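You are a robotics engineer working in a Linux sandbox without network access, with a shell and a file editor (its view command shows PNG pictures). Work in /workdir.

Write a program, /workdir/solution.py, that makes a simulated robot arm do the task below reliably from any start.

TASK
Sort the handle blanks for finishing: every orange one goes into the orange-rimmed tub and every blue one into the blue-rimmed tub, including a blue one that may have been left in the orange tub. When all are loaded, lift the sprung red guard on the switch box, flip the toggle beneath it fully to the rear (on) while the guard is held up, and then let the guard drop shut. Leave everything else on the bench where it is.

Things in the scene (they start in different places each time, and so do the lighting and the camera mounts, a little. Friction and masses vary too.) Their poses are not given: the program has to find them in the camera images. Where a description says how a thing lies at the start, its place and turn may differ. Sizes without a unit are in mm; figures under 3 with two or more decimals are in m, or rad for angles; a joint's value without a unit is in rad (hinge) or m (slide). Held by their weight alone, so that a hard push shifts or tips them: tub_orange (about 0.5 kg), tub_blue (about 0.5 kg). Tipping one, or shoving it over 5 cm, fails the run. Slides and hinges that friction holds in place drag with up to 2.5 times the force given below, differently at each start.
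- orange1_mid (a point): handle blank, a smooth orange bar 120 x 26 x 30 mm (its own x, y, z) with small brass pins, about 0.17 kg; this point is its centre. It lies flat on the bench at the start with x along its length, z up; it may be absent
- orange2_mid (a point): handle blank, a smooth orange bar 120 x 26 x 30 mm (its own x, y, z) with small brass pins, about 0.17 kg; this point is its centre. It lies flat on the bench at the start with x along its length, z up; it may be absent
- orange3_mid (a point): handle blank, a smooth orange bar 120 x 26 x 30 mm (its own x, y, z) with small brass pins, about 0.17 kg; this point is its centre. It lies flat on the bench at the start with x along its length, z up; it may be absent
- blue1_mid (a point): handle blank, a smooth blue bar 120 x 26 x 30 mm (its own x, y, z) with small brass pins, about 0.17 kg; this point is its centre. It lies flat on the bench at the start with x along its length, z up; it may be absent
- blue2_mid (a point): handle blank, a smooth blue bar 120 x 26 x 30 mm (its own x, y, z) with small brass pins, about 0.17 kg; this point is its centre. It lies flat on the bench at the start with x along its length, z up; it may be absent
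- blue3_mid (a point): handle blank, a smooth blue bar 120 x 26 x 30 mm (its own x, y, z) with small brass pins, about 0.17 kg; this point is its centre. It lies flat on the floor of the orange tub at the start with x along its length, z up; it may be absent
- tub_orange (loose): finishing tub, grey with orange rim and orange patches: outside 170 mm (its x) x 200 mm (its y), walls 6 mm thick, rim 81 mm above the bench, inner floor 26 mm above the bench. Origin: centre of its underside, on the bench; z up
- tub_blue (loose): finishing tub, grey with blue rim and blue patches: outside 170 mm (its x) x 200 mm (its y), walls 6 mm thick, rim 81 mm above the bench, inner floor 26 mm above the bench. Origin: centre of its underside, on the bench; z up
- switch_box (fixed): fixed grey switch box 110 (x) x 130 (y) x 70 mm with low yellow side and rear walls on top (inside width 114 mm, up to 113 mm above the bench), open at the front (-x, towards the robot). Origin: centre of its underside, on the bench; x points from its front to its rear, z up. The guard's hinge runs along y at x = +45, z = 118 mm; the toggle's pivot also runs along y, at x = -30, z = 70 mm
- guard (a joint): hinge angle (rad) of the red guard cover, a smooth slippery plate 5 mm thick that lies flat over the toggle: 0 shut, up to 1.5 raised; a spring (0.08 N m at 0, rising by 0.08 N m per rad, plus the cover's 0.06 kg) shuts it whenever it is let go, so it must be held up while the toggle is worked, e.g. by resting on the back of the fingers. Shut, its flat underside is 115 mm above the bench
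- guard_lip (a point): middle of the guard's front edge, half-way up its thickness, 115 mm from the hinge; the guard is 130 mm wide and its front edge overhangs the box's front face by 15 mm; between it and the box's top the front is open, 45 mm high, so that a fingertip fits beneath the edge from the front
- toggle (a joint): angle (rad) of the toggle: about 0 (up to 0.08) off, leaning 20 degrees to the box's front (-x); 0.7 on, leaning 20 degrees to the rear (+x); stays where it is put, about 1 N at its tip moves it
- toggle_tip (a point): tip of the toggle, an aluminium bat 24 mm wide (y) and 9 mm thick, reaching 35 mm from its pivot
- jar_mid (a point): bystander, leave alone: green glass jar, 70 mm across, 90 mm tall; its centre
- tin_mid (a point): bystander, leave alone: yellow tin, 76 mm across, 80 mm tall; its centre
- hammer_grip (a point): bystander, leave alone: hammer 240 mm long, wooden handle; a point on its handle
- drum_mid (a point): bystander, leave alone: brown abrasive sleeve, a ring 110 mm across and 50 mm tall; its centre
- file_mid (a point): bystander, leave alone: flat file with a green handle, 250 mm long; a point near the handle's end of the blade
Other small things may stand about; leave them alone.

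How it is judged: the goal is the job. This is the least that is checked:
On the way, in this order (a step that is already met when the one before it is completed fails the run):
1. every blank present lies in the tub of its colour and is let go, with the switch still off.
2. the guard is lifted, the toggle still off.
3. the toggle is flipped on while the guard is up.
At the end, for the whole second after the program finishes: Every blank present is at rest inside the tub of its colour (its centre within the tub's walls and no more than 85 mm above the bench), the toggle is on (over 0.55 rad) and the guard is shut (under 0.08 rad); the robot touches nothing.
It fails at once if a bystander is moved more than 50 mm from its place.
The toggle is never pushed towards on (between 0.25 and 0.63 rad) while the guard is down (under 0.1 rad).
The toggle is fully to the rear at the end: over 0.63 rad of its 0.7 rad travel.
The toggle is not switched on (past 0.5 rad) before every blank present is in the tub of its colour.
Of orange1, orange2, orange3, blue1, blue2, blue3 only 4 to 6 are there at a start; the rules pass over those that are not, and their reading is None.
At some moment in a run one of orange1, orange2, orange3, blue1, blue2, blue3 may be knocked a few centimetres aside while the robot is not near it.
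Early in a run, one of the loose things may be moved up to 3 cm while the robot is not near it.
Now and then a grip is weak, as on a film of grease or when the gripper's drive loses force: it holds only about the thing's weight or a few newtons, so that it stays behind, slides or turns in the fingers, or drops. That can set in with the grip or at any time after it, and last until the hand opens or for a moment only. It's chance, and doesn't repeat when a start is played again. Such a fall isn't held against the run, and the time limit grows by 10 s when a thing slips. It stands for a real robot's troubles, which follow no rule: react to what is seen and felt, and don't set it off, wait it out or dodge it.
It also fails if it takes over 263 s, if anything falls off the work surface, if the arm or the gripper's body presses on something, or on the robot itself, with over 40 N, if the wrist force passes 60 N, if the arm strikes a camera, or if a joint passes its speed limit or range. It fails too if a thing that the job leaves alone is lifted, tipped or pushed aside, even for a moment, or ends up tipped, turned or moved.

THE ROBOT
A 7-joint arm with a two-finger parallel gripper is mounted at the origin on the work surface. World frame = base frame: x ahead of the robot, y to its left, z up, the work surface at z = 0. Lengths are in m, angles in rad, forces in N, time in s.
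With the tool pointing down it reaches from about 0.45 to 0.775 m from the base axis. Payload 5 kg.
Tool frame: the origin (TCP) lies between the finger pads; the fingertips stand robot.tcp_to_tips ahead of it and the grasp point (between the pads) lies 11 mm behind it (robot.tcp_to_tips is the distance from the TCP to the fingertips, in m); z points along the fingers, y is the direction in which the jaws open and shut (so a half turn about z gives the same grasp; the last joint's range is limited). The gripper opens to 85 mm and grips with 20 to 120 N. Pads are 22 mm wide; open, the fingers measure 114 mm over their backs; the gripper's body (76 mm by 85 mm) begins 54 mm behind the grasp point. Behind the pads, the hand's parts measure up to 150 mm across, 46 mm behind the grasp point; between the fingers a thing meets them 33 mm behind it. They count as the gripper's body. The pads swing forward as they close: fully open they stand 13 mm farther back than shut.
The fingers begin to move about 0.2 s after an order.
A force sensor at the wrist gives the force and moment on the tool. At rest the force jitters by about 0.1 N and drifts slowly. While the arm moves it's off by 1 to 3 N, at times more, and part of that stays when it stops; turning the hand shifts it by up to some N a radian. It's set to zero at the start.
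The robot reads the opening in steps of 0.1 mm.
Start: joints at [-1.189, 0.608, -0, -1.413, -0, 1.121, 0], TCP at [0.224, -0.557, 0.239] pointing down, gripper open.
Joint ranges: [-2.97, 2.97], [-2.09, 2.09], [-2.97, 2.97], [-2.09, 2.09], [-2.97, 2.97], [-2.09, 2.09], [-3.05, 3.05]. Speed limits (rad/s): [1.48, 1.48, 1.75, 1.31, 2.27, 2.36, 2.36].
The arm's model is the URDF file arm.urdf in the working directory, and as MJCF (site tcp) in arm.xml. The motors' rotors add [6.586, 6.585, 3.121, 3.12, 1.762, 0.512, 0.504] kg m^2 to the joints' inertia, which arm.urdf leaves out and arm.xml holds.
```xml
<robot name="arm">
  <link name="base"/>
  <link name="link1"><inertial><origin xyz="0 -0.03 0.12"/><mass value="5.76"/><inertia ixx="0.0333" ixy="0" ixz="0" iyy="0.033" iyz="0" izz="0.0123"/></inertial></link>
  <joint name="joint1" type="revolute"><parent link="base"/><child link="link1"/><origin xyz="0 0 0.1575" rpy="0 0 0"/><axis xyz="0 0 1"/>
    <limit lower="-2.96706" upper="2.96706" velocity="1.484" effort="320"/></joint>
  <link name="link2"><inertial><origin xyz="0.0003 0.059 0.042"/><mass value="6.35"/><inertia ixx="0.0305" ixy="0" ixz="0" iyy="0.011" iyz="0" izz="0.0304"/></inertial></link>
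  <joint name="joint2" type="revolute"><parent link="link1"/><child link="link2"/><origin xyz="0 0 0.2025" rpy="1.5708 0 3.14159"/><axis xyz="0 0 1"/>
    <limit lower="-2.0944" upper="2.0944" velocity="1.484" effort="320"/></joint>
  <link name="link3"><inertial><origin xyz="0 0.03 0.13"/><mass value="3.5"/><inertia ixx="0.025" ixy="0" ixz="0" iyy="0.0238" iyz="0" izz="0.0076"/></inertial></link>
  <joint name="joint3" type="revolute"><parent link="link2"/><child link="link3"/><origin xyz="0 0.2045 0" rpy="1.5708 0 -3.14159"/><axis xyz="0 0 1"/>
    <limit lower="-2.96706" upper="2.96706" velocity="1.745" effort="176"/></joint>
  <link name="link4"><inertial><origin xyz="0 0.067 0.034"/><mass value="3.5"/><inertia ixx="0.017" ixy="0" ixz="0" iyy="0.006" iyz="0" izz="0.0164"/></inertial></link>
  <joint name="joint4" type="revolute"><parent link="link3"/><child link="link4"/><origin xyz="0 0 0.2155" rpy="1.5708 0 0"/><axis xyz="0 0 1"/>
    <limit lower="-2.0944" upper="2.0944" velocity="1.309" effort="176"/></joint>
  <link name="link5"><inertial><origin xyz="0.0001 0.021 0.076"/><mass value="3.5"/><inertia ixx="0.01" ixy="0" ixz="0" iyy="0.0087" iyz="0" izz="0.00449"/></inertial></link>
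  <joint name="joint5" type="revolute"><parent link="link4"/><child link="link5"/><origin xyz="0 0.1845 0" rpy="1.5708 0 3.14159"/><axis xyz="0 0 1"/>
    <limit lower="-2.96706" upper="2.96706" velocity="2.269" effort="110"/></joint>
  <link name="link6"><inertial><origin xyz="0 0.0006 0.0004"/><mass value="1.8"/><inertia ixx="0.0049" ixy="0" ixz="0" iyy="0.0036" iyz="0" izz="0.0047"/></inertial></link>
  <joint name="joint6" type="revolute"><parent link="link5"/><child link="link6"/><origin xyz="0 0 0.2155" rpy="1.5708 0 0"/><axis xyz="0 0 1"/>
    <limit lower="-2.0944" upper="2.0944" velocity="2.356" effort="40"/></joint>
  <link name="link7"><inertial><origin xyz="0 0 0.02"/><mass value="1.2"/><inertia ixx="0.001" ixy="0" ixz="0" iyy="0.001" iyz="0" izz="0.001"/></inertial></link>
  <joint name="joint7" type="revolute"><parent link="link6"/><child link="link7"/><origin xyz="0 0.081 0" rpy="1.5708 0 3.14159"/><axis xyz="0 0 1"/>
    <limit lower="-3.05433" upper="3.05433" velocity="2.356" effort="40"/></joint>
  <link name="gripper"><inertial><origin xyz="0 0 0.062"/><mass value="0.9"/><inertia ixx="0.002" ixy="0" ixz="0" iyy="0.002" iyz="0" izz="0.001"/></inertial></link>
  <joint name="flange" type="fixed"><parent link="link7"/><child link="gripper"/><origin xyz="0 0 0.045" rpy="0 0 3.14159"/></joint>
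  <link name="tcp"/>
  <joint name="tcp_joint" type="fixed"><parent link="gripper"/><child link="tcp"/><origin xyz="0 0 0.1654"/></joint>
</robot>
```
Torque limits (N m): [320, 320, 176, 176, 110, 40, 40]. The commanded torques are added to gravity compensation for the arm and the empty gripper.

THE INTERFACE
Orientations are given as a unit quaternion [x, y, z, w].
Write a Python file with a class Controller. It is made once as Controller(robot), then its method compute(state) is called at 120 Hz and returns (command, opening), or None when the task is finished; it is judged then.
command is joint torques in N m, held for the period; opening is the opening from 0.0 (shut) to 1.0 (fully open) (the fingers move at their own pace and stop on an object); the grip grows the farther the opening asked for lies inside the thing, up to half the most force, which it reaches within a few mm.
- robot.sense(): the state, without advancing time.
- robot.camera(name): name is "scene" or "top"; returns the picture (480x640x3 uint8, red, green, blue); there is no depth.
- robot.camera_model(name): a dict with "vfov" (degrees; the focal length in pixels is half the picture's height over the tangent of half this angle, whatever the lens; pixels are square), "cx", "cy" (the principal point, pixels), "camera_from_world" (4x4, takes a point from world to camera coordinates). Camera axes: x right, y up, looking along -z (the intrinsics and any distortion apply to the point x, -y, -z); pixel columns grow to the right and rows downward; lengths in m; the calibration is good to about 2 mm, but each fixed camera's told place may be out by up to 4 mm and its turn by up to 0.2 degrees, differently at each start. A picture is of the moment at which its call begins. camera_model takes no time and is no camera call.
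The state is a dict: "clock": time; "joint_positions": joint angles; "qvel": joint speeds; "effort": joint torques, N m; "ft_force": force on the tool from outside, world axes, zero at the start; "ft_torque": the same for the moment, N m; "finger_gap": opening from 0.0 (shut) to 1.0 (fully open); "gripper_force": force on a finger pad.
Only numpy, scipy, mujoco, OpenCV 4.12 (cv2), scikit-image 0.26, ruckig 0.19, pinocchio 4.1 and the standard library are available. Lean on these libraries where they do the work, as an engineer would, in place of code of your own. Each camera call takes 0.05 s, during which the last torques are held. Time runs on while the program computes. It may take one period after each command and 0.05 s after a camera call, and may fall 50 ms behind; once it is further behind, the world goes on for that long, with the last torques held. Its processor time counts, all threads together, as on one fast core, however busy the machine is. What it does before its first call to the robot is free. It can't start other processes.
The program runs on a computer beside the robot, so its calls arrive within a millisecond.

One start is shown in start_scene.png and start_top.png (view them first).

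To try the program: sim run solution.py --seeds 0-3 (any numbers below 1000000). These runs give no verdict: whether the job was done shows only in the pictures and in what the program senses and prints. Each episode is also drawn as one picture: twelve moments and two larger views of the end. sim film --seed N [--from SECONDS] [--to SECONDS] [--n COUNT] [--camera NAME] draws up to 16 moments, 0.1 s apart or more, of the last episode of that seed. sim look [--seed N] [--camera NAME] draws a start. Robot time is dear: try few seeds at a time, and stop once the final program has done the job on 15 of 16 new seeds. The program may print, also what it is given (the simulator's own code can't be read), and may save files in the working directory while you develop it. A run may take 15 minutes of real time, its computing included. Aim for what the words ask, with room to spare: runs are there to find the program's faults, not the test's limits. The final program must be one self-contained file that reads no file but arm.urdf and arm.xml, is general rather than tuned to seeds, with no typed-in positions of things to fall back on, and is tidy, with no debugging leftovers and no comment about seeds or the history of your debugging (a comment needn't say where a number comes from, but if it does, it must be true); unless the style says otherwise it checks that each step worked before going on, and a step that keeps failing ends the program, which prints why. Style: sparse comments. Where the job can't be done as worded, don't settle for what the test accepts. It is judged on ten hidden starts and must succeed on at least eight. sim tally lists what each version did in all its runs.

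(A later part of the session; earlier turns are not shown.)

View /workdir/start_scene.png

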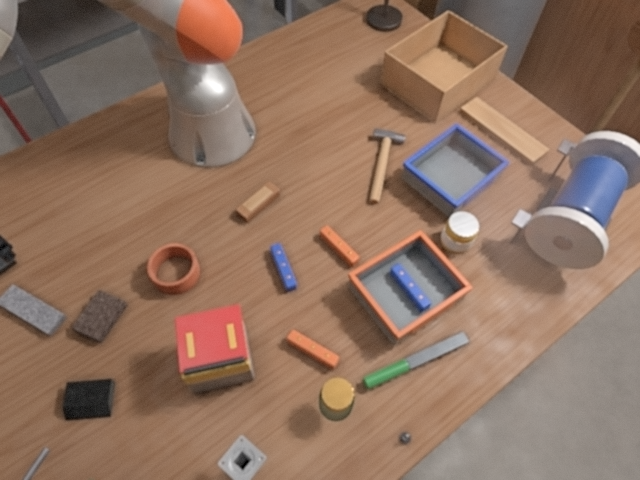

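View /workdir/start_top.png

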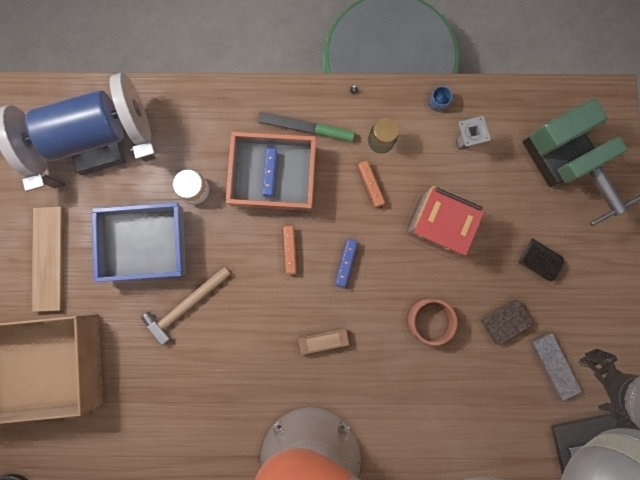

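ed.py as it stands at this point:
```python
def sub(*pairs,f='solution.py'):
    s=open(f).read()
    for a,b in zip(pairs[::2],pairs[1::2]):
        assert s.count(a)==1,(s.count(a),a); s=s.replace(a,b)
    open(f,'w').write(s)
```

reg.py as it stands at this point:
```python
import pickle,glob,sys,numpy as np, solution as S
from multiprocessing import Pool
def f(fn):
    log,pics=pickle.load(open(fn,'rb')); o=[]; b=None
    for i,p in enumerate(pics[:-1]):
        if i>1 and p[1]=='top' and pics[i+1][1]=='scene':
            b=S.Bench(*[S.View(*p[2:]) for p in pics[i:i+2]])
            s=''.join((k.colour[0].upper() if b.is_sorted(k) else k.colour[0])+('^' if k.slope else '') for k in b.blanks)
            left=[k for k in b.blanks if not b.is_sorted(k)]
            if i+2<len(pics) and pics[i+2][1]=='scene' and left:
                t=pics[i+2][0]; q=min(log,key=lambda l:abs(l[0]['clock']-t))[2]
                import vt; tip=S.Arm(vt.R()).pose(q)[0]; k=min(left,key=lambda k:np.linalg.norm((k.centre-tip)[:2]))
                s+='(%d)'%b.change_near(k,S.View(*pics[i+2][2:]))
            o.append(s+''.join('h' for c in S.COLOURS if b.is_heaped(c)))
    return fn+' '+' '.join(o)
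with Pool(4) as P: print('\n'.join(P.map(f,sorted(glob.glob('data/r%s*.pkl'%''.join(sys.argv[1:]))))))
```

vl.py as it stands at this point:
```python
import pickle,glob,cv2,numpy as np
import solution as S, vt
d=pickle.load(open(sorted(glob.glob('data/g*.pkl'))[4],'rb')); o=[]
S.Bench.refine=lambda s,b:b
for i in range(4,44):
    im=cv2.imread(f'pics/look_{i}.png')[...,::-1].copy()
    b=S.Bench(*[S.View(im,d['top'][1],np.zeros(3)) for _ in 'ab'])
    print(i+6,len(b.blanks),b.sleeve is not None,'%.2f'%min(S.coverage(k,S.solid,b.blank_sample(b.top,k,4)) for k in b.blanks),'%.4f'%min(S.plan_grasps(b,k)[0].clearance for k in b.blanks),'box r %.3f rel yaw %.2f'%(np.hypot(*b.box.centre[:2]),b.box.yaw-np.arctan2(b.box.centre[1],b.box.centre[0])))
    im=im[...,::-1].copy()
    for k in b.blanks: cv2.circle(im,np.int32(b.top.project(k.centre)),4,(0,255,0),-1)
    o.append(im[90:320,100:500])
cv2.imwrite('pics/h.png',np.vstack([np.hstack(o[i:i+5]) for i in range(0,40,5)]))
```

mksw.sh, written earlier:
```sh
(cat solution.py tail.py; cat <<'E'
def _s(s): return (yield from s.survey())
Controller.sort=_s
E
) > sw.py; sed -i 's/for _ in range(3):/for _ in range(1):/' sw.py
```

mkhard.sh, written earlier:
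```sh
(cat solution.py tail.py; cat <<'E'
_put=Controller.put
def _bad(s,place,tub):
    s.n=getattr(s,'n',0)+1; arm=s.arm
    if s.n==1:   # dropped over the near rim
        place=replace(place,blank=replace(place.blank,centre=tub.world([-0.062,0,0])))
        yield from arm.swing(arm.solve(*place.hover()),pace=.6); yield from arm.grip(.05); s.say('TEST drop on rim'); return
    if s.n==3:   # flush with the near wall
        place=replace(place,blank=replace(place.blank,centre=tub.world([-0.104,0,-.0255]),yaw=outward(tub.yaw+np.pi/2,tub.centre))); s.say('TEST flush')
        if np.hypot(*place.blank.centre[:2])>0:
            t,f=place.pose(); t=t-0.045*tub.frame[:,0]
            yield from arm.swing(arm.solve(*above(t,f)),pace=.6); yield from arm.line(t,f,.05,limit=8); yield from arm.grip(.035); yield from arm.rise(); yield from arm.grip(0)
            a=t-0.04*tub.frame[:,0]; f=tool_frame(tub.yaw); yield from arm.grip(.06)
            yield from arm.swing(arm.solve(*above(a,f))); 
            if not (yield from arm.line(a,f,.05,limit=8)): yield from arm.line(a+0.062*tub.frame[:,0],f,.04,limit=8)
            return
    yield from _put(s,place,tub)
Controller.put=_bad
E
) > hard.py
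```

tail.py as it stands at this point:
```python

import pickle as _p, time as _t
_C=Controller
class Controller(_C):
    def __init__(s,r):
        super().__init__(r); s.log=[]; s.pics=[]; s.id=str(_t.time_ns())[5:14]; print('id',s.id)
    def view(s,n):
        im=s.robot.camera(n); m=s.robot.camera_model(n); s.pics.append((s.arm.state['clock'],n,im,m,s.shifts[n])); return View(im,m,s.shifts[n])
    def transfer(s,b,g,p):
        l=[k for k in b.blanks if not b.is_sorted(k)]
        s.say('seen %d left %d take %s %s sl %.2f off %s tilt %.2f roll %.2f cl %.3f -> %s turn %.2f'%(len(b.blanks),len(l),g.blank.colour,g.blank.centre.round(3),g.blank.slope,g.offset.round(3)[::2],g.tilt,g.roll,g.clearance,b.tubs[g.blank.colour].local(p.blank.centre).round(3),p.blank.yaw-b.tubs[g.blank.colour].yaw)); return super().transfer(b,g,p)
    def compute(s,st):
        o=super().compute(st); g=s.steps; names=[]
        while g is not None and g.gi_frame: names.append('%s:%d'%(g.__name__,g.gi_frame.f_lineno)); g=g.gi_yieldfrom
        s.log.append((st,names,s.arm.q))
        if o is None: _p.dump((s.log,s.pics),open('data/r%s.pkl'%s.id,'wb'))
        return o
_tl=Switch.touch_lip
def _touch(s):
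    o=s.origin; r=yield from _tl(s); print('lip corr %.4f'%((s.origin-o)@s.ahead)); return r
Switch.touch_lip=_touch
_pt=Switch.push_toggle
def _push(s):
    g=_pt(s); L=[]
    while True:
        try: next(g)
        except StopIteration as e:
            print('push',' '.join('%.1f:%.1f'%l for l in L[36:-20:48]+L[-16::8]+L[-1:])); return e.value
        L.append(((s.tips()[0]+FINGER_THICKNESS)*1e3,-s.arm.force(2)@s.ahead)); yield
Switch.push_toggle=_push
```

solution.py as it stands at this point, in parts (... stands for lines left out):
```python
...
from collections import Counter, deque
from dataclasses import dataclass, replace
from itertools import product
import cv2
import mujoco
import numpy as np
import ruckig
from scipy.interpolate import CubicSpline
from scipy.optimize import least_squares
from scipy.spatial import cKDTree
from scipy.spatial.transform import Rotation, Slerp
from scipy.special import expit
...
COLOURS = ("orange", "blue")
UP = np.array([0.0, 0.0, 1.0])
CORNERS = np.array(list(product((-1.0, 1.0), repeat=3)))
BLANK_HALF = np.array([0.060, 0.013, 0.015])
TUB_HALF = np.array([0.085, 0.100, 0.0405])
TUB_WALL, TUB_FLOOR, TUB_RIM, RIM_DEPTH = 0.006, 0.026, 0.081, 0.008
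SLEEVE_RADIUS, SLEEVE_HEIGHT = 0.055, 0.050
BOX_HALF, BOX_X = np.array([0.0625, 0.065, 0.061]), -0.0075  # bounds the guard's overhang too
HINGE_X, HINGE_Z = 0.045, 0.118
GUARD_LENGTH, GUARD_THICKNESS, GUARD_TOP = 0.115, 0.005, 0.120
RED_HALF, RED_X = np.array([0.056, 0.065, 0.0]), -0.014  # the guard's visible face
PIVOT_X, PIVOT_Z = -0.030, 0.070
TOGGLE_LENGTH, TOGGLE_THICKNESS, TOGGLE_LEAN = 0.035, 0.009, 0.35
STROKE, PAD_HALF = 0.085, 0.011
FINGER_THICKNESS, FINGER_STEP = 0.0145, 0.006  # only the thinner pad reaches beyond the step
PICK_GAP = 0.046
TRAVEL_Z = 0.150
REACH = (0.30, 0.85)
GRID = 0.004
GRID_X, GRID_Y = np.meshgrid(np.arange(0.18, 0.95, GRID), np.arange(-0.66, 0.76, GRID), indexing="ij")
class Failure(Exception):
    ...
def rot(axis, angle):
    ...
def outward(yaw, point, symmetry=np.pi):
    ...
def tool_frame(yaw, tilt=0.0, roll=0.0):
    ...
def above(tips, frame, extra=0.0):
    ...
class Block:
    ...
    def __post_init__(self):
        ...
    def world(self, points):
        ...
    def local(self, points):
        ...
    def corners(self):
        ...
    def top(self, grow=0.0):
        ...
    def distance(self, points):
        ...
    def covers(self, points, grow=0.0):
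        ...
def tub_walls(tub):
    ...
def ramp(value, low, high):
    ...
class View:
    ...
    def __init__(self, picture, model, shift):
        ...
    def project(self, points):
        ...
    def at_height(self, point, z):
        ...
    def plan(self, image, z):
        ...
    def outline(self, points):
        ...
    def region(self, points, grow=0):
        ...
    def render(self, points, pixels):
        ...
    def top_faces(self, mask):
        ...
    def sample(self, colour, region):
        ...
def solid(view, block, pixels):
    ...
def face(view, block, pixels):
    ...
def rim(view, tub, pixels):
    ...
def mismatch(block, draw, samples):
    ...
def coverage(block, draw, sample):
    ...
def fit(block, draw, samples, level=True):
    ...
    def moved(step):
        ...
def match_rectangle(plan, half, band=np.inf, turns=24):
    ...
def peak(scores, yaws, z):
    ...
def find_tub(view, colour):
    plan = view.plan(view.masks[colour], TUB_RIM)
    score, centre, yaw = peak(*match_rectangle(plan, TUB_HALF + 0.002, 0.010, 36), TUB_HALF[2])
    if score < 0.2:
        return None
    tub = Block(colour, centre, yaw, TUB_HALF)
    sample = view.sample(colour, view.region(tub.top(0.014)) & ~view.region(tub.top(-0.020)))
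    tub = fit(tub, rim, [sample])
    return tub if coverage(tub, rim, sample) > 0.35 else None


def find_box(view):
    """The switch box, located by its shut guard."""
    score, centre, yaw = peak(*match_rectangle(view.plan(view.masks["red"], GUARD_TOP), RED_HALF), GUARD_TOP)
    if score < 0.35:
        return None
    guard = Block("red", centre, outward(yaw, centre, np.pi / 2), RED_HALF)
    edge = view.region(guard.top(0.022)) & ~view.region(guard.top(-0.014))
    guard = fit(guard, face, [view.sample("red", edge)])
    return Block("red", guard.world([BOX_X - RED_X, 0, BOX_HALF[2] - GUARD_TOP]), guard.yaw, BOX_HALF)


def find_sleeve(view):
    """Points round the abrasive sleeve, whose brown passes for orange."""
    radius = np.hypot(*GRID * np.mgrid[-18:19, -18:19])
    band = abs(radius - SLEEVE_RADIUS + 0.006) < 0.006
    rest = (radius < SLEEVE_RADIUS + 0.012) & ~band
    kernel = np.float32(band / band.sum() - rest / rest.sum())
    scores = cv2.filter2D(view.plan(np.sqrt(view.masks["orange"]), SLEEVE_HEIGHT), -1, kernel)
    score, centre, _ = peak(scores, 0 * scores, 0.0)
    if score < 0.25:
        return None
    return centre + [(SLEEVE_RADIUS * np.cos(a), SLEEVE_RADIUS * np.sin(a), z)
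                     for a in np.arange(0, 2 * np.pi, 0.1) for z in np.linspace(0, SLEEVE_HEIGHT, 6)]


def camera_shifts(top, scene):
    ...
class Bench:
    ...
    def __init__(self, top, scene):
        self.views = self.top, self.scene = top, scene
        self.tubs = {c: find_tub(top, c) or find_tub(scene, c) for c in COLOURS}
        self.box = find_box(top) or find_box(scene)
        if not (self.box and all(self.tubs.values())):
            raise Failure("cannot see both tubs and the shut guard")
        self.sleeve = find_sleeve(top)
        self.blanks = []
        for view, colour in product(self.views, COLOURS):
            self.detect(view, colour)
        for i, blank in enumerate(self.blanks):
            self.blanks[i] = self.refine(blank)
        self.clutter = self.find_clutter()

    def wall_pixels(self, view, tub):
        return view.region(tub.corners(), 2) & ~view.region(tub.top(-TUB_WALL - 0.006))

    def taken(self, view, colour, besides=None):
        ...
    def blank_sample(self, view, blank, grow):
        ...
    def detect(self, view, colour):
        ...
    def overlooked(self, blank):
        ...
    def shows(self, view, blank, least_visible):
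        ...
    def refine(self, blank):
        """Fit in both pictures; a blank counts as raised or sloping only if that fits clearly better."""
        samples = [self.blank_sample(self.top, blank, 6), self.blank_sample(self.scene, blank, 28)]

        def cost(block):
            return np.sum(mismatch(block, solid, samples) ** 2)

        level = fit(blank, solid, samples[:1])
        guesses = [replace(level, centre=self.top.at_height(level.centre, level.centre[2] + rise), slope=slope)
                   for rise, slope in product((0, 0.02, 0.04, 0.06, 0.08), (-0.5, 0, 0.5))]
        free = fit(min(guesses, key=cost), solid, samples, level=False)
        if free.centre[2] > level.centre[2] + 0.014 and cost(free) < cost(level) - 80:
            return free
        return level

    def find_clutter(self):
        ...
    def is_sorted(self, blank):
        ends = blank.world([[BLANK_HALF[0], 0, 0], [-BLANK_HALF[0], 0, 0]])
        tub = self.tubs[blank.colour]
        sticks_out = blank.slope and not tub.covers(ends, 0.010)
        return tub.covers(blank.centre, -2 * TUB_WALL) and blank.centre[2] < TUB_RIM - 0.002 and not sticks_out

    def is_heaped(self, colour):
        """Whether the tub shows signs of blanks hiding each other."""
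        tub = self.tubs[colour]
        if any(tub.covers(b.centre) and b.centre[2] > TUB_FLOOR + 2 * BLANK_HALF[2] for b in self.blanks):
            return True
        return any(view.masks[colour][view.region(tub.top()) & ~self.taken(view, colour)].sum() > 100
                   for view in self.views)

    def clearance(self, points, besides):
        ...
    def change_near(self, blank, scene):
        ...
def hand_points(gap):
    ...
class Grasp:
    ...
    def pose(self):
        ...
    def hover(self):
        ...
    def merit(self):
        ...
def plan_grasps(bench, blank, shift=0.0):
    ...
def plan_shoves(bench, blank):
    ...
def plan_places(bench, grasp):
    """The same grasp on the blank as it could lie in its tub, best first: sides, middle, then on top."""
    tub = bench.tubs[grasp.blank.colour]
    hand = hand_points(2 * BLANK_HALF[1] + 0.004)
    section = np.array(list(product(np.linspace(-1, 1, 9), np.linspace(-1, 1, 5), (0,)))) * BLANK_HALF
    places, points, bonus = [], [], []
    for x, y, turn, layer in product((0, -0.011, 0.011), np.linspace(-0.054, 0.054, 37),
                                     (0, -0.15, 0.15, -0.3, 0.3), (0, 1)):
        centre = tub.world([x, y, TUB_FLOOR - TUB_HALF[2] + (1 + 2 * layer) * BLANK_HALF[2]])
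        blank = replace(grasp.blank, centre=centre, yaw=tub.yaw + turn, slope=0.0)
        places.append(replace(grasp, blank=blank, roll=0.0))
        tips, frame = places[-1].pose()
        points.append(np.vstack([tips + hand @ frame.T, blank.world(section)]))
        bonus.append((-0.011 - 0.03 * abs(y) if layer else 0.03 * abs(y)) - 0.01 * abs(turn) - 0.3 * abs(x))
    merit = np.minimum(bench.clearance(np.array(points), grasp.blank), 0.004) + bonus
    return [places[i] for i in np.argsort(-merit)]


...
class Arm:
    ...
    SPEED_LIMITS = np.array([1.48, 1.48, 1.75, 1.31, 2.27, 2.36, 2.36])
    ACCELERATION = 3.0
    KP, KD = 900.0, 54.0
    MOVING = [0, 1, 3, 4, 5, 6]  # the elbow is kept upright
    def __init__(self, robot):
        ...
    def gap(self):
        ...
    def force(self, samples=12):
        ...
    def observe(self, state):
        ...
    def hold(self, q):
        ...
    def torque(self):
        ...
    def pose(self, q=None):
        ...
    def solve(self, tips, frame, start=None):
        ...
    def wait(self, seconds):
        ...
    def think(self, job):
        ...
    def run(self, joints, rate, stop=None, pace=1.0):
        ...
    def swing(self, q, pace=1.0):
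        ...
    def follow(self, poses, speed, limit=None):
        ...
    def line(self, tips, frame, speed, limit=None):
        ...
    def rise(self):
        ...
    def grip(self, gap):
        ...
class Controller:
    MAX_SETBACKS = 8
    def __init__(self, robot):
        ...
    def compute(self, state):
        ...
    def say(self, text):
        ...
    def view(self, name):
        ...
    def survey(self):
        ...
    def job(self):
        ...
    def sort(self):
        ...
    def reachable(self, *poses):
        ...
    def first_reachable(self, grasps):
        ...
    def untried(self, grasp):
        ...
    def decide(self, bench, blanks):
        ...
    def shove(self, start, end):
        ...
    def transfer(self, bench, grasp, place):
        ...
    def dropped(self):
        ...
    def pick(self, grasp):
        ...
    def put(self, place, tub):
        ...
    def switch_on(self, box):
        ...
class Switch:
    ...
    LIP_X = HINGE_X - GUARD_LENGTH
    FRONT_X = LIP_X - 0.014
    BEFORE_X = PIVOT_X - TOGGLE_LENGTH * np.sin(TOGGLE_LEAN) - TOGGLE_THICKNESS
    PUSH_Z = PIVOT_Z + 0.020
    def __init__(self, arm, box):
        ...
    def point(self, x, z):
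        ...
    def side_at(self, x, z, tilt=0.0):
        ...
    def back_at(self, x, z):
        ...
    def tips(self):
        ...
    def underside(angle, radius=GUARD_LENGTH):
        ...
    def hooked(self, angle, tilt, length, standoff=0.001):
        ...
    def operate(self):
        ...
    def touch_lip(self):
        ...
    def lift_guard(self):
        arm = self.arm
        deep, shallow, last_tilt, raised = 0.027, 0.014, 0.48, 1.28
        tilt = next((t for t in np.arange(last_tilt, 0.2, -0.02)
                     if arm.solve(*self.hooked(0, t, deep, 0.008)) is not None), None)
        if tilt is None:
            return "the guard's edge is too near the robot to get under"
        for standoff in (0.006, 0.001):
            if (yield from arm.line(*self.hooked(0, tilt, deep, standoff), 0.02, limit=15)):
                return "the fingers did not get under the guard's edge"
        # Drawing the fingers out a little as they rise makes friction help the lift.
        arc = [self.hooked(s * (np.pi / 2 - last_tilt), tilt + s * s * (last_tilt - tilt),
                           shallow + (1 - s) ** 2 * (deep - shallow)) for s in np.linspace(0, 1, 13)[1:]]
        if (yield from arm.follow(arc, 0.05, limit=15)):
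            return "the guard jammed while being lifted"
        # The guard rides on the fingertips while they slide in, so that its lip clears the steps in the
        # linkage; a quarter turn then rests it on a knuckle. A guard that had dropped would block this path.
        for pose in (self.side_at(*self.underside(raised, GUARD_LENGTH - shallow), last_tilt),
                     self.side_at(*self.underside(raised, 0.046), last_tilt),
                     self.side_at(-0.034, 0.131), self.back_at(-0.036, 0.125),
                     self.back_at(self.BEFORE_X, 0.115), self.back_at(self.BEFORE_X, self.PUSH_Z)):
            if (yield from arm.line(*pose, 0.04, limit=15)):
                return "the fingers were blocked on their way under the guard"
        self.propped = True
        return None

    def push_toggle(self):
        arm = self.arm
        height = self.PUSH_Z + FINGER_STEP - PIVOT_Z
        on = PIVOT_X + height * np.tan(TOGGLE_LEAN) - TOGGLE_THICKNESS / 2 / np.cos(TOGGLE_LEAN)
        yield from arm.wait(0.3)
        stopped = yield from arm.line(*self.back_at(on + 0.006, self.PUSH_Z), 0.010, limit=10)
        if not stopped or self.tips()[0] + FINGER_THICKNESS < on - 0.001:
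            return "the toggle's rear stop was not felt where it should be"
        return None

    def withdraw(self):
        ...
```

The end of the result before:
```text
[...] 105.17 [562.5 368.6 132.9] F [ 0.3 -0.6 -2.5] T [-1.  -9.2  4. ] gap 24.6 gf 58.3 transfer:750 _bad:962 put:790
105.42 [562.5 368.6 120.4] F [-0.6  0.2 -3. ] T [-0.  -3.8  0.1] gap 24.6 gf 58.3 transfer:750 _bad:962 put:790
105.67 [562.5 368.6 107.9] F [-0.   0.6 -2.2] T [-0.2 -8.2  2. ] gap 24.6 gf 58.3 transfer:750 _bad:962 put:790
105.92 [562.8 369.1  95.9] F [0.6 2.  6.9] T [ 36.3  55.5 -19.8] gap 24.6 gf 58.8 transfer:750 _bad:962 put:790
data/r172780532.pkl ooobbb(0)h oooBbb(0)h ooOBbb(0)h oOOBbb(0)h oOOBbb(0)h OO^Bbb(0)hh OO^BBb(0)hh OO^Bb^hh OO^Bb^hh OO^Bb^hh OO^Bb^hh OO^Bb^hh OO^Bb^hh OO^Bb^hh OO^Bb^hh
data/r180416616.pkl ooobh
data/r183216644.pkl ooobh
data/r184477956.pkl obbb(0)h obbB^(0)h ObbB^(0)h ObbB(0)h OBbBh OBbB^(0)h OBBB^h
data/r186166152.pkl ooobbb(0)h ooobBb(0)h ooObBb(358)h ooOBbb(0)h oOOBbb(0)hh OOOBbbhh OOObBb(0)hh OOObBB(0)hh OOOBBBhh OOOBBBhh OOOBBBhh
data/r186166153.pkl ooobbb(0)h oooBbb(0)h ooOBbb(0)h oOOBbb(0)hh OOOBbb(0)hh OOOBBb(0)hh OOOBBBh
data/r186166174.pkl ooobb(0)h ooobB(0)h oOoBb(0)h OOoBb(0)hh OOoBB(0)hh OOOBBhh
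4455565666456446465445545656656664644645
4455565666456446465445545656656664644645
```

```bash
cd /workdir; python - <<'E'
from ed import sub
sub('''        return view.region(tub.corners(), 2) & ~view.region(tub.top(-TUB_WALL - 0.006))''','''        mouth = tub.top(-TUB_WALL - 0.005)
        return view.region(tub.corners(), 2) & ~(view.region(mouth) & view.region(mouth - RIM_DEPTH * UP))''',
'''        return any(view.masks[colour][view.region(tub.top()) & ~self.taken(view, colour)].sum() > 100
                   for view in self.views)''','''        spare = [view.masks[colour] * (view.region(tub.top()) & ~self.taken(view, colour)) for view in self.views]
        return any(cv2.morphologyEx(mask, cv2.MORPH_OPEN, np.ones((4, 4))).sum() > 60 for mask in spare)''',
'np.linspace(-1, 1, 5), (0,))))','np.linspace(-1, 1, 5), (0, 2, 4))))')
E
OMP_NUM_THREADS=1 python reg.py; sed -i 's/-0.062,0,0/-0.072,0,0/; s/s.n==3/s.n==30/' mkhard.sh; sed -i 's/yield from arm.grip(.05); s.say/yield from arm.line(arm.pose()[0]-.07*UP,arm.pose()[1],.04,limit=5); yield from arm.grip(.05); s.say/' mkhard.sh; sh mkhard.sh; cat solution.py tail.py > dev.py; sim run hard.py --seeds 14; sim run dev.py --seeds 45,31,36
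```

```text
data/r172780532.pkl ooobbb(0) oooBbb(0)h ooOBbb(0)h oOOBbb(0)h oOOBbb(0)h OO^Bbb(0)hh OO^BBb(0)hh OO^Bb^hh OO^Bb^hh OO^Bb^hh OO^Bb^hh OO^Bb^hh OO^Bb^hh OO^Bb^hh OO^Bb^hh
data/r180416616.pkl ooob
data/r183216644.pkl ooob
data/r184477956.pkl obbb(0) obbB^(0)h ObbB^(0)h ObbB(0) OBbB OBbB^(0)h OBBB^h
data/r186166152.pkl ooobbb(0) ooobBb(0)h ooObBb(358)h ooOBbb(0)h oOOBbb(0)h OOOBbbh OOObBb(0)h OOObBB(0)h OOOBBBh OOOBBBh OOOBBBh
data/r186166153.pkl ooobbb(0) oooBbb(0) ooOBbb(0) oOOBbb(0) OOOBbb(0) OOOBBb(0)h OOOBBBh
data/r186166174.pkl ooobb(0) ooobB(0) oOoBb(0) OOoBb(0) OOoBB(0)h OOOBBh
seed 14: ran (172.57 s, 9.42 s of it while the program computed)
  peaks (forces smoothed over 0.04 s; joint_speed as a share of its limit): {'wrist_N': 19.83, 'joint_speed': 0.75}
  printed:
    id 189384436
       3.0 s  seen 5 left 5 take blue [0.507 0.353 0.041] sl 0.00 off [ 0.    -0.004] tilt 0.00 roll 0.00 cl 0.033 -> [-0.     0.042  0.   ] turn 0.00
      13.8 s  TEST drop on rim
      17.9 s  seen 5 left 5 take blue [0.652 0.061 0.06 ] sl 0.09 off [ 0.    -0.004] tilt 0.00 roll 0.00 cl 0.014 -> [0.    0.042 0.001] turn 0.00
      21.6 s  the fingers met something on the way down
      25.7 s  seen 5 left 4 take orange [0.446 0.03  0.015] sl 0.00 off [ 0.    -0.004] tilt 0.00 roll 0.00 cl 0.031 -> [0.    0.042 0.   ] turn 0.00
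      43.5 s  seen 5 left 3 take orange [ 0.489 -0.059  0.015] sl 0.00 off [ 0.    -0.004] tilt 0.00 roll 0.00 cl 0.095 -> [-0.    -0.042  0.   ] turn 0.00
      61.1 s  seen 5 left 2 take orange [0.457 0.12  0.015] sl 0.00 off [ 0.    -0.004] tilt 0.00 roll 0.00 cl 0.061 -> [-0.     0.006  0.   ] turn 0.00
      78.3 s  seen 5 left 1 take blue [ 0.378 -0.17   0.015] sl 0.00 off [ 0.    -0.002] tilt 0.00 roll -0.30 cl 0.023 -> [-0.    -0.051  0.   ] turn 0.00
      95.0 s  in their tubs: 3 orange, 2 blue
    lip corr 0.0030
    push -51.5:2.0 -48.1:2.3 -45.0:6.0 -44.8:7.3 -44.4:8.4
     119.3 s  the toggle's rear stop was not felt where it should be
    lip corr 0.0030
    push -51.5:1.8 -48.1:2.4 -44.2:5.7 -44.0:7.2 -43.6:8.2
     143.7 s  the toggle's rear stop was not felt where it should be
    lip corr 0.0030
    push -51.5:2.1 -48.1:2.5 -44.1:2.6 -40.9:7.2 -36.6:6.1 -32.6:5.7 -28.6:5.6 -24.7:6.1 -22.8:6.4 -22.3:9.6 -22.3:11.7
     170.7 s  done: blanks sorted, toggle on, guard shut
seed 14 drawn, picture: /workdir/pics/film_18_14.png
1 run
seed 45: ran (113.47 s, 7.92 s of it while the program computed)
  peaks (forces smoothed over 0.04 s; joint_speed as a share of its limit): {'wrist_N': 16.99, 'joint_speed': 0.75}
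  printed:
    id 191304716
       3.0 s  seen 4 left 4 take orange [0.432 0.013 0.015] sl 0.00 off [ 0.    -0.004] tilt 0.00 roll 0.00 cl 0.022 -> [0.    0.042 0.   ] turn 0.00
      21.2 s  seen 4 left 3 take orange [0.459 0.091 0.015] sl 0.00 off [ 0.    -0.004] tilt 0.00 roll 0.00 cl 0.045 -> [-0.    -0.042  0.   ] turn 0.00
      38.7 s  seen 2 left 2 take blue [ 0.401 -0.16   0.015] sl 0.00 off [ 0.    -0.004] tilt 0.00 roll 0.00 cl 0.094 -> [0.    0.042 0.   ] turn 0.00
      55.8 s  seen 4 left 1 take blue [ 0.585 -0.12   0.015] sl 0.00 off [-0.036 -0.004] tilt 0.00 roll 0.00 cl 0.011 -> [ 0.    -0.042  0.   ] turn 0.00
      64.2 s  the blank slipped while being lifted
      67.4 s  seen 4 left 1 take blue [ 0.586 -0.123  0.015] sl 0.00 off [-0.036 -0.004] tilt 0.00 roll 0.00 cl 0.011 -> [-0.    -0.042  0.   ] turn 0.00
      85.3 s  in their tubs: 2 orange, 2 blue
    lip corr -0.0006
    push -51.5:2.6 -48.1:2.7 -44.6:7.2 -40.7:6.2 -36.5:5.9 -32.5:5.6 -28.5:5.6 -24.6:5.8 -22.7:5.7 -22.3:9.7 -22.3:11.9
     111.8 s  done: blanks sorted, toggle on, guard shut
seed 31: ran (117.54 s, 8.42 s of it while the program computed)
  peaks (forces smoothed over 0.04 s; joint_speed as a share of its limit): {'wrist_N': 16.19, 'joint_speed': 0.75}
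  printed:
    id 191304763
       3.0 s  seen 5 left 5 take blue [0.634 0.084 0.041] sl 0.00 off [ 0.    -0.004] tilt 0.00 roll 0.00 cl 0.029 -> [0.    0.042 0.   ] turn 0.00
      19.8 s  seen 5 left 4 take orange [ 0.583 -0.208  0.015] sl 0.00 off [ 0.    -0.004] tilt 0.00 roll 0.00 cl 0.057 -> [0.    0.042 0.   ] turn 0.00
      37.0 s  seen 5 left 3 take orange [ 0.422 -0.1    0.015] sl 0.00 off [ 0.    -0.004] tilt 0.00 roll 0.00 cl 0.029 -> [-0.    -0.042  0.   ] turn 0.00
      54.2 s  seen 5 left 2 take blue [ 0.445 -0.008  0.015] sl 0.00 off [ 0.    -0.004] tilt 0.00 roll 0.00 cl 0.016 -> [ 0.    -0.042  0.   ] turn 0.00
      71.8 s  seen 5 left 1 take blue [0.424 0.082 0.015] sl 0.00 off [ 0.    -0.004] tilt 0.00 roll 0.00 cl 0.071 -> [ 0.    -0.003  0.   ] turn 0.00
      89.4 s  in their tubs: 2 orange, 3 blue
    lip corr -0.0010
    push -51.4:1.9 -48.1:3.0 -44.1:2.7 -40.5:5.1 -36.4:4.8 -32.4:4.4 -28.4:4.5 -24.5:4.5 -22.7:4.9 -22.4:8.3 -22.3:10.6
     115.9 s  done: blanks sorted, toggle on, guard shut
seed 36: ran (118.52 s, 8.07 s of it while the program computed)
  peaks (forces smoothed over 0.04 s; joint_speed as a share of its limit): {'wrist_N': 17.84, 'joint_speed': 0.75}
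  printed:
    id 191304708
       3.0 s  seen 5 left 5 take blue [0.685 0.033 0.041] sl 0.00 off [ 0.    -0.004] tilt 0.00 roll 0.00 cl 0.023 -> [0.    0.042 0.   ] turn 0.00
      20.1 s  seen 5 left 4 take orange [0.482 0.205 0.015] sl 0.00 off [ 0.    -0.004] tilt 0.00 roll 0.15 cl 0.009 -> [-0.     0.042  0.   ] turn 0.00
      37.6 s  seen 5 left 3 take orange [ 0.417 -0.066  0.015] sl 0.00 off [ 0.    -0.004] tilt 0.00 roll 0.00 cl 0.012 -> [-0.    -0.042  0.   ] turn 0.00
      55.2 s  seen 3 left 2 take blue [0.451 0.044 0.015] sl 0.00 off [ 0.    -0.004] tilt 0.00 roll 0.00 cl 0.107 -> [-0.    -0.042  0.   ] turn 0.00
      72.8 s  seen 3 left 1 take blue [ 0.486 -0.129  0.015] sl 0.00 off [ 0.    -0.004] tilt 0.00 roll 0.00 cl 0.096 -> [0. 0. 0.] turn 0.00
      90.3 s  in their tubs: 2 orange, 3 blue
    lip corr 0.0008
    push -51.5:2.2 -48.1:2.8 -44.1:3.0 -40.6:5.6 -36.5:5.4 -32.4:5.4 -28.4:5.1 -24.6:5.7 -22.7:5.7 -22.4:9.1 -22.3:11.4
     116.9 s  done: blanks sorted, toggle on, guard shut
seed 31 drawn, picture: /workdir/pics/film_21_31.png
seed 36 drawn, picture: /workdir/pics/film_21_36.png
seed 45 drawn, picture: /workdir/pics/film_21_45.png
3 run
```

```bash
cd /workdir; cat > pm.py <<'E'
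import pickle,sys,cv2,numpy as np, solution as S, vt
rows=[]
for a in sys.argv[1:]:
    r,t,c=a.split(':'); log,pics=pickle.load(open(f'data/r{r}.pkl','rb')); t=float(t)
    i=min([i for i,p in enumerate(pics[:-1]) if p[1]=='top' and pics[i+1][1]=='scene'],key=lambda i:abs(pics[i][0]-t))
    b=S.Bench(*[S.View(*p[2:]) for p in pics[i:i+2]]); o=[]
    print([(k.colour,k.centre,round(float(k.slope),2),bool(b.is_sorted(k))) for k in b.blanks if k.colour==c])
    for v,p in zip(b.views,pics[i:]):
        x,y=np.int32(v.project(b.tubs[c].centre+[0,0,.03]))-60
        im=cv2.resize(p[2][y:y+120,x:x+120,::-1],None,fx=4,fy=4,interpolation=2)
        for k in b.blanks: cv2.polylines(im,[np.int32((v.outline(k.corners())-[x,y])*4+1.5)],True,(0,255,0))
        m=v.masks[c]; tk=b.taken(v,c); mm=np.dstack([tk*.4,m,v.top_faces(m*~b.wall_pixels(v,b.tubs[c]))])
        o+=[im,cv2.resize(np.uint8(mm*255)[y:y+120,x:x+120],None,fx=4,fy=4,interpolation=0)]
    rows.append(np.hstack(o))
cv2.imwrite('pics/z.png',np.vstack(rows))
E
python pm.py 191304716:38:orange 191304708:55:orange 189384436:17:blue 186166152:19:blue
```

View /workdir/pics/z.png

```text
[]
[]
[('blue', array([ 0.41 , -0.201,  0.015]), 0.0, False), ('blue', array([0.652, 0.061, 0.06 ]), 0.09, False)]
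[('blue', array([0.444, 0.015, 0.015]), 0.0, False), ('blue', array([0.518, 0.329, 0.041]), 0.0, True), ('blue', array([ 0.459, -0.073,  0.015]), 0.0, False)]
```

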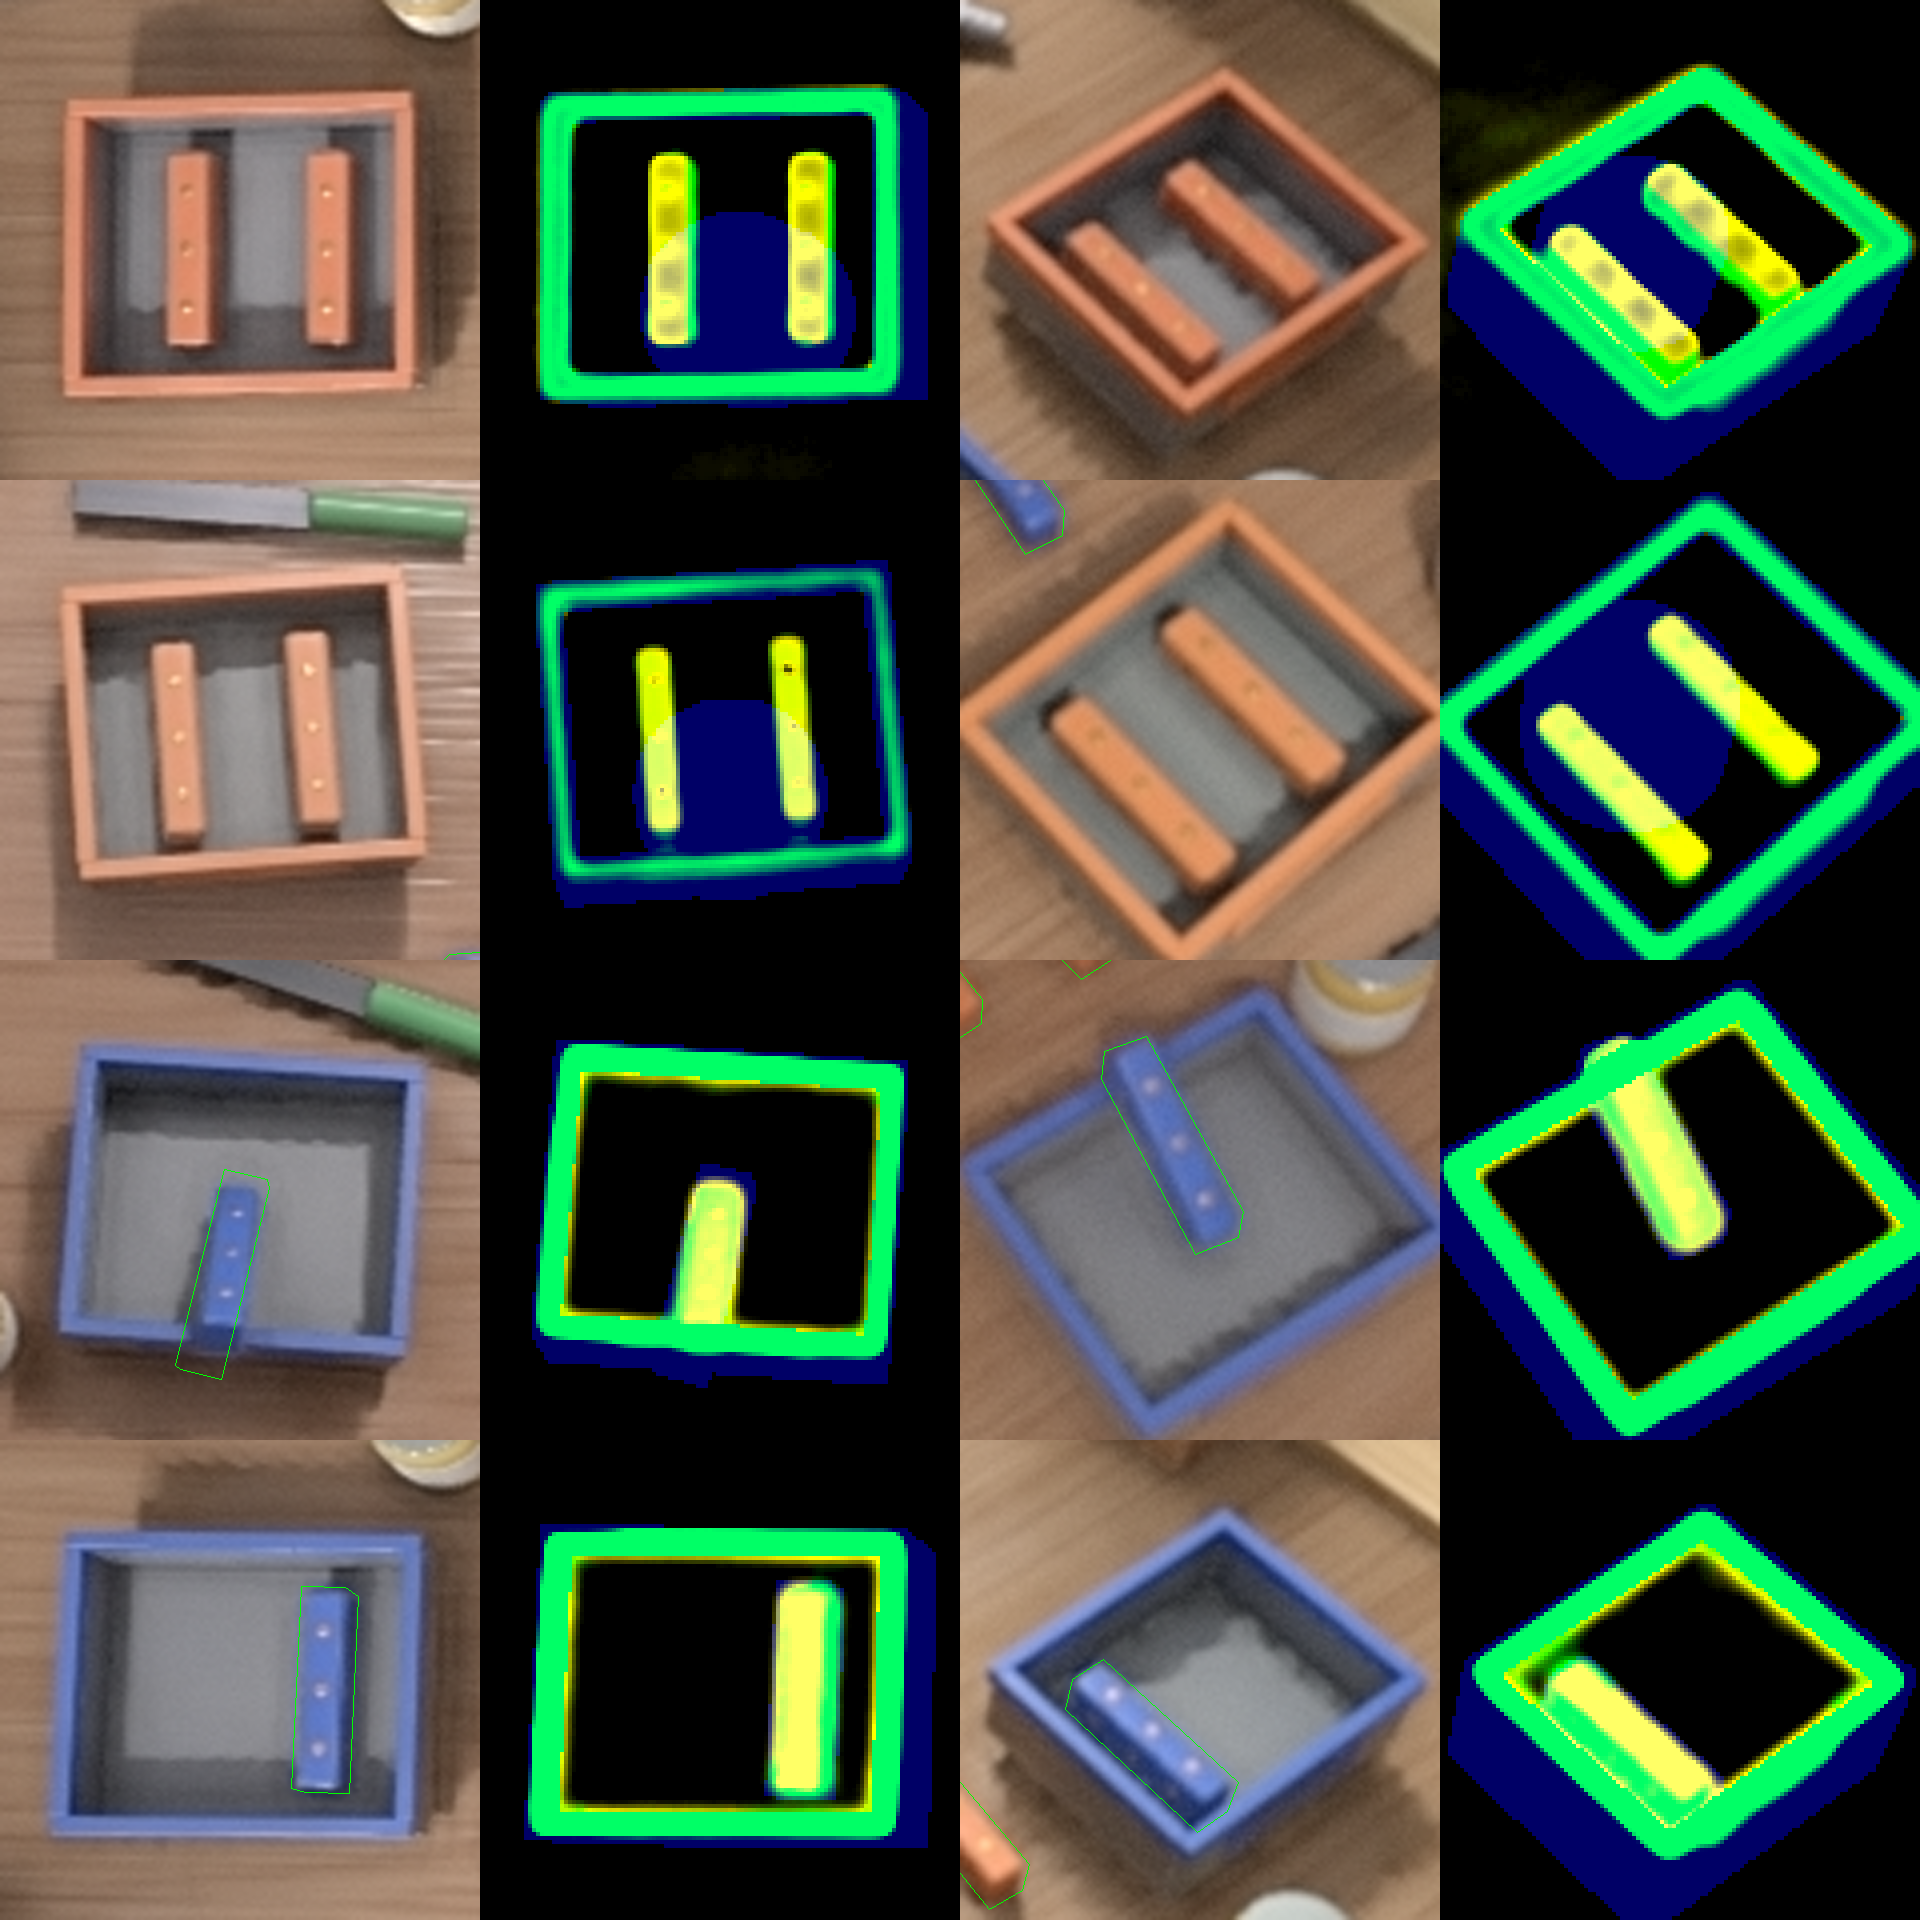

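```bash
cd /workdir; python - <<'E'
from ed import sub
s=open('solution.py').read()
a=s.index('def find_sleeve('); b=s.index('        return None\n    return centre + [(SLEEVE')
s=s[:a]+'''def find_sleeve(view, tub):
    """Points round the abrasive sleeve, whose brown passes for orange."""
    x, y = GRID * np.mgrid[-18:19, -18:19]
    radius, sector = np.hypot(x, y), np.floor(np.arctan2(y, x) * 4 / np.pi) % 8
    band = abs(radius - SLEEVE_RADIUS + 0.006) < 0.006
    plan = view.plan(np.sqrt(view.masks["orange"] * ~view.region(tub.corners(), 3)), SLEEVE_HEIGHT)

    def mean(area):
        return cv2.filter2D(plan, -1, np.float32(area / area.sum()))

    faintest = np.sort([mean(band & (sector == i)) for i in range(8)], axis=0)[:4].mean(axis=0)
    score, centre, _ = peak(faintest - mean((radius < SLEEVE_RADIUS + 0.012) & ~band), 0 * plan, 0.0)
    if score < 0.12:
'''+s[b:]
open('solution.py','w').write(s)
sub('find_sleeve(top)','find_sleeve(top, self.tubs["orange"])',
'''        guesses = [replace(level, centre=self.top.at_height(level.centre, level.centre[2] + rise), slope=slope)
                   for rise, slope in product((0, 0.02, 0.04, 0.06, 0.08), (-0.5, 0, 0.5))]
        free = fit(min(guesses, key=cost), solid, samples, level=False)
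''','''        fits = []
        for slope in (-0.6, 0, 0.6):
            guesses = [replace(level, centre=self.top.at_height(level.centre, level.centre[2] + rise), slope=slope)
                       for rise in (0.02, 0.04, 0.06, 0.08)]
            fits.append(fit(min(guesses, key=cost), solid, samples, level=False))
        free = min(fits, key=cost)
''','np.ones((4, 4))).sum() > 60','np.ones((5, 5))).sum() > 80','tub.covers(ends, 0.010)','tub.covers(ends, 0.020)',
'''        yield from arm.wait(0.3)
        stopped = yield from arm.line(*self.back_at(on + 0.006, self.PUSH_Z), 0.010, limit=10)''','''        # The finger rises and falls with the toggle's tip, which would otherwise wedge by friction.
        if (yield from arm.line(*self.back_at(PIVOT_X - 0.004, self.PUSH_Z + 0.004), 0.012, limit=18)):
            return "the toggle would not move"
        yield from arm.wait(0.2)
        stopped = yield from arm.line(*self.back_at(on + 0.007, self.PUSH_Z), 0.008, limit=8)''',
'self.back_at(self.BEFORE_X, 0.115), self.back_at(self.BEFORE_X, self.PUSH_Z))','self.back_at(self.BEFORE_X, 0.115), self.back_at(self.BEFORE_X, self.PUSH_Z - 0.003))',
'FINGER_THICKNESS < on - 0.001','FINGER_THICKNESS < on')
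sub('L[36:-20:48]','L[36:-20:24]',f='tail.py')
E
time OMP_NUM_THREADS=1 python reg.py; python vl.py | awk '{a=a $2; b=b substr($3,1,1)} END{print a; print b}'; echo 4455565666456446465445545656656664644645; python pm.py 189384436:17:blue 189384436:25:blue; python vt.py | grep '^t '; sh mksw.sh; sim run sw.py --seeds 14; sim tally
```

```text
data/r172780532.pkl ooobbb(0) oooBbb(0) ooOBbb(0) oOOBbb(0) oOOBbb(0) OO^Bbb(0)h OO^BBb(0)h OO^Bb^hh OO^Bb^hh OO^Bb^hh OO^Bb^hh OO^Bb^hh OO^Bb^hh OO^Bb^hh OO^Bb^hh
data/r180416616.pkl ooob
data/r183216644.pkl ooob
data/r184477956.pkl obbb(0) obbB^(0)h ObbB^(0)h ObbB(0) OBbB OBbB^(0)h OBBB^h
data/r186166152.pkl ooobbb(0) ooobBb(0) ooObBb(358) ooOBbb(0) oOOBbb(0) OOOBbb OOObBb(0) OOObBB(0)h OOOBBBh OOOBBBh OOOBBBh
data/r186166153.pkl ooobbb(0) oooBbb(0) ooOBbb(0) oOOBbb(0) OOOBbb(0) OOOBBb(0) OOOBBB
data/r186166174.pkl ooobb(0) ooobB(0) oOoBb(0) OOoBb(0) OOoBB(0) OOOBB
data/r189384436.pkl ooobb(0) ooobB^(0)h ooobB^(0)h ooObB^(0)h oOObB^(0)h OOObB^(0)h OOOBB^h
data/r191304708.pkl oobbb(0) ooBbb(0) oOBbb(0) OOBbb(0) OOBbB(0) OOBBB
data/r191304716.pkl oobb(0) Oobb(0) OObb(0) OOBb(0) OOBb(0) OOBB
data/r191304763.pkl oobbb(0) oobbB(0) OobbB(0) OObbB(0) OObBB(0) OOBBB
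4455565666456446465445545656656664644645
TTTTTTTTTTTTTTTTTTTTTTTTTTTTTTTTTTTTTTTT
4455565666456446465445545656656664644645
[('blue', array([ 0.41 , -0.201,  0.015]), 0.0, False), ('blue', array([0.659, 0.056, 0.076]), -0.73, True)]
[('blue', array([ 0.41 , -0.201,  0.015]), 0.0, False), ('blue', array([0.66 , 0.057, 0.075]), -0.7, True)]
seed 14: ran (29.74 s, 1.84 s of it while the program computed)
  peaks (forces smoothed over 0.04 s; joint_speed as a share of its limit): {'wrist_N': 7.97, 'joint_speed': 0.75}
  printed:
    id 195396546
    lip corr 0.0030
    push -48.9:2.1 -46.6:2.4 -44.8:4.4 -42.8:4.5 -40.6:4.4 -38.3:4.3 -36.1:4.8 -35.1:4.8 -35.0:5.0 -34.7:5.4 -34.1:5.5 -33.6:5.6
      28.4 s  the toggle's rear stop was not felt where it should be
      28.4 s  giving up: the toggle could not be switched on
seed 14 drawn, picture: /workdir/pics/film_22_14.png
1 run
version 1, grab.py: 8 runs, on seeds 0-7; peak wrist force 0 N, highest fall 0 mm, largest shift of a thing to be left alone 2 mm
version 2, hand.py: 1 runs, on seeds 0; peak wrist force 3 N, highest fall 0 mm, largest shift of a thing to be left alone 2 mm
version 3, hand.py: 1 runs, on seeds 0; peak wrist force 2 N, highest fall 0 mm, largest shift of a thing to be left alone 2 mm
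version 4, dev.py: 1 runs, on seeds 0; peak wrist force 18 N, highest fall 90 mm, largest shift of a thing to be left alone 2 mm
version 5, sw.py: 1 runs, on seeds 24; peak wrist force 14 N, highest fall 0 mm, largest shift of a thing to be left alone 2 mm
version 6, sw.py: 1 runs, on seeds 24; peak wrist force 8 N, highest fall 0 mm, largest shift of a thing to be left alone 2 mm
version 7, hard.py: 1 runs, on seeds 23; peak wrist force 15 N, highest fall 30 mm, largest shift of a thing to be left alone 2 mm
version 8, dev.py: 3 runs, on seeds 1-3; peak wrist force 18 N, highest fall 6 mm, largest shift of a thing to be left alone 2 mm
version 9, hard.py: 1 runs, on seeds 14; peak wrist force 20 N, highest fall 7 mm, largest shift of a thing to be left alone 2 mm
version 10, dev.py: 3 runs, on seeds 31,36,45; peak wrist force 18 N, highest fall 0 mm, largest shift of a thing to be left alone 2 mm
version 11, sw.py: 1 runs, on seeds 14; peak wrist force 8 N, highest fall 0 mm, largest shift of a thing to be left alone 2 mm
The program as it stands hasn't run.

real	0m21.206s
user	1m11.508s
sys	0m0.945s
Traceback (most recent call last):
  File "/workdir/vt.py", line 26, in <module>
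    g,p=c.choose(b,b.blanks)
        ^^^^^^^^
AttributeError: 'Controller' object has no attribute 'choose'
```

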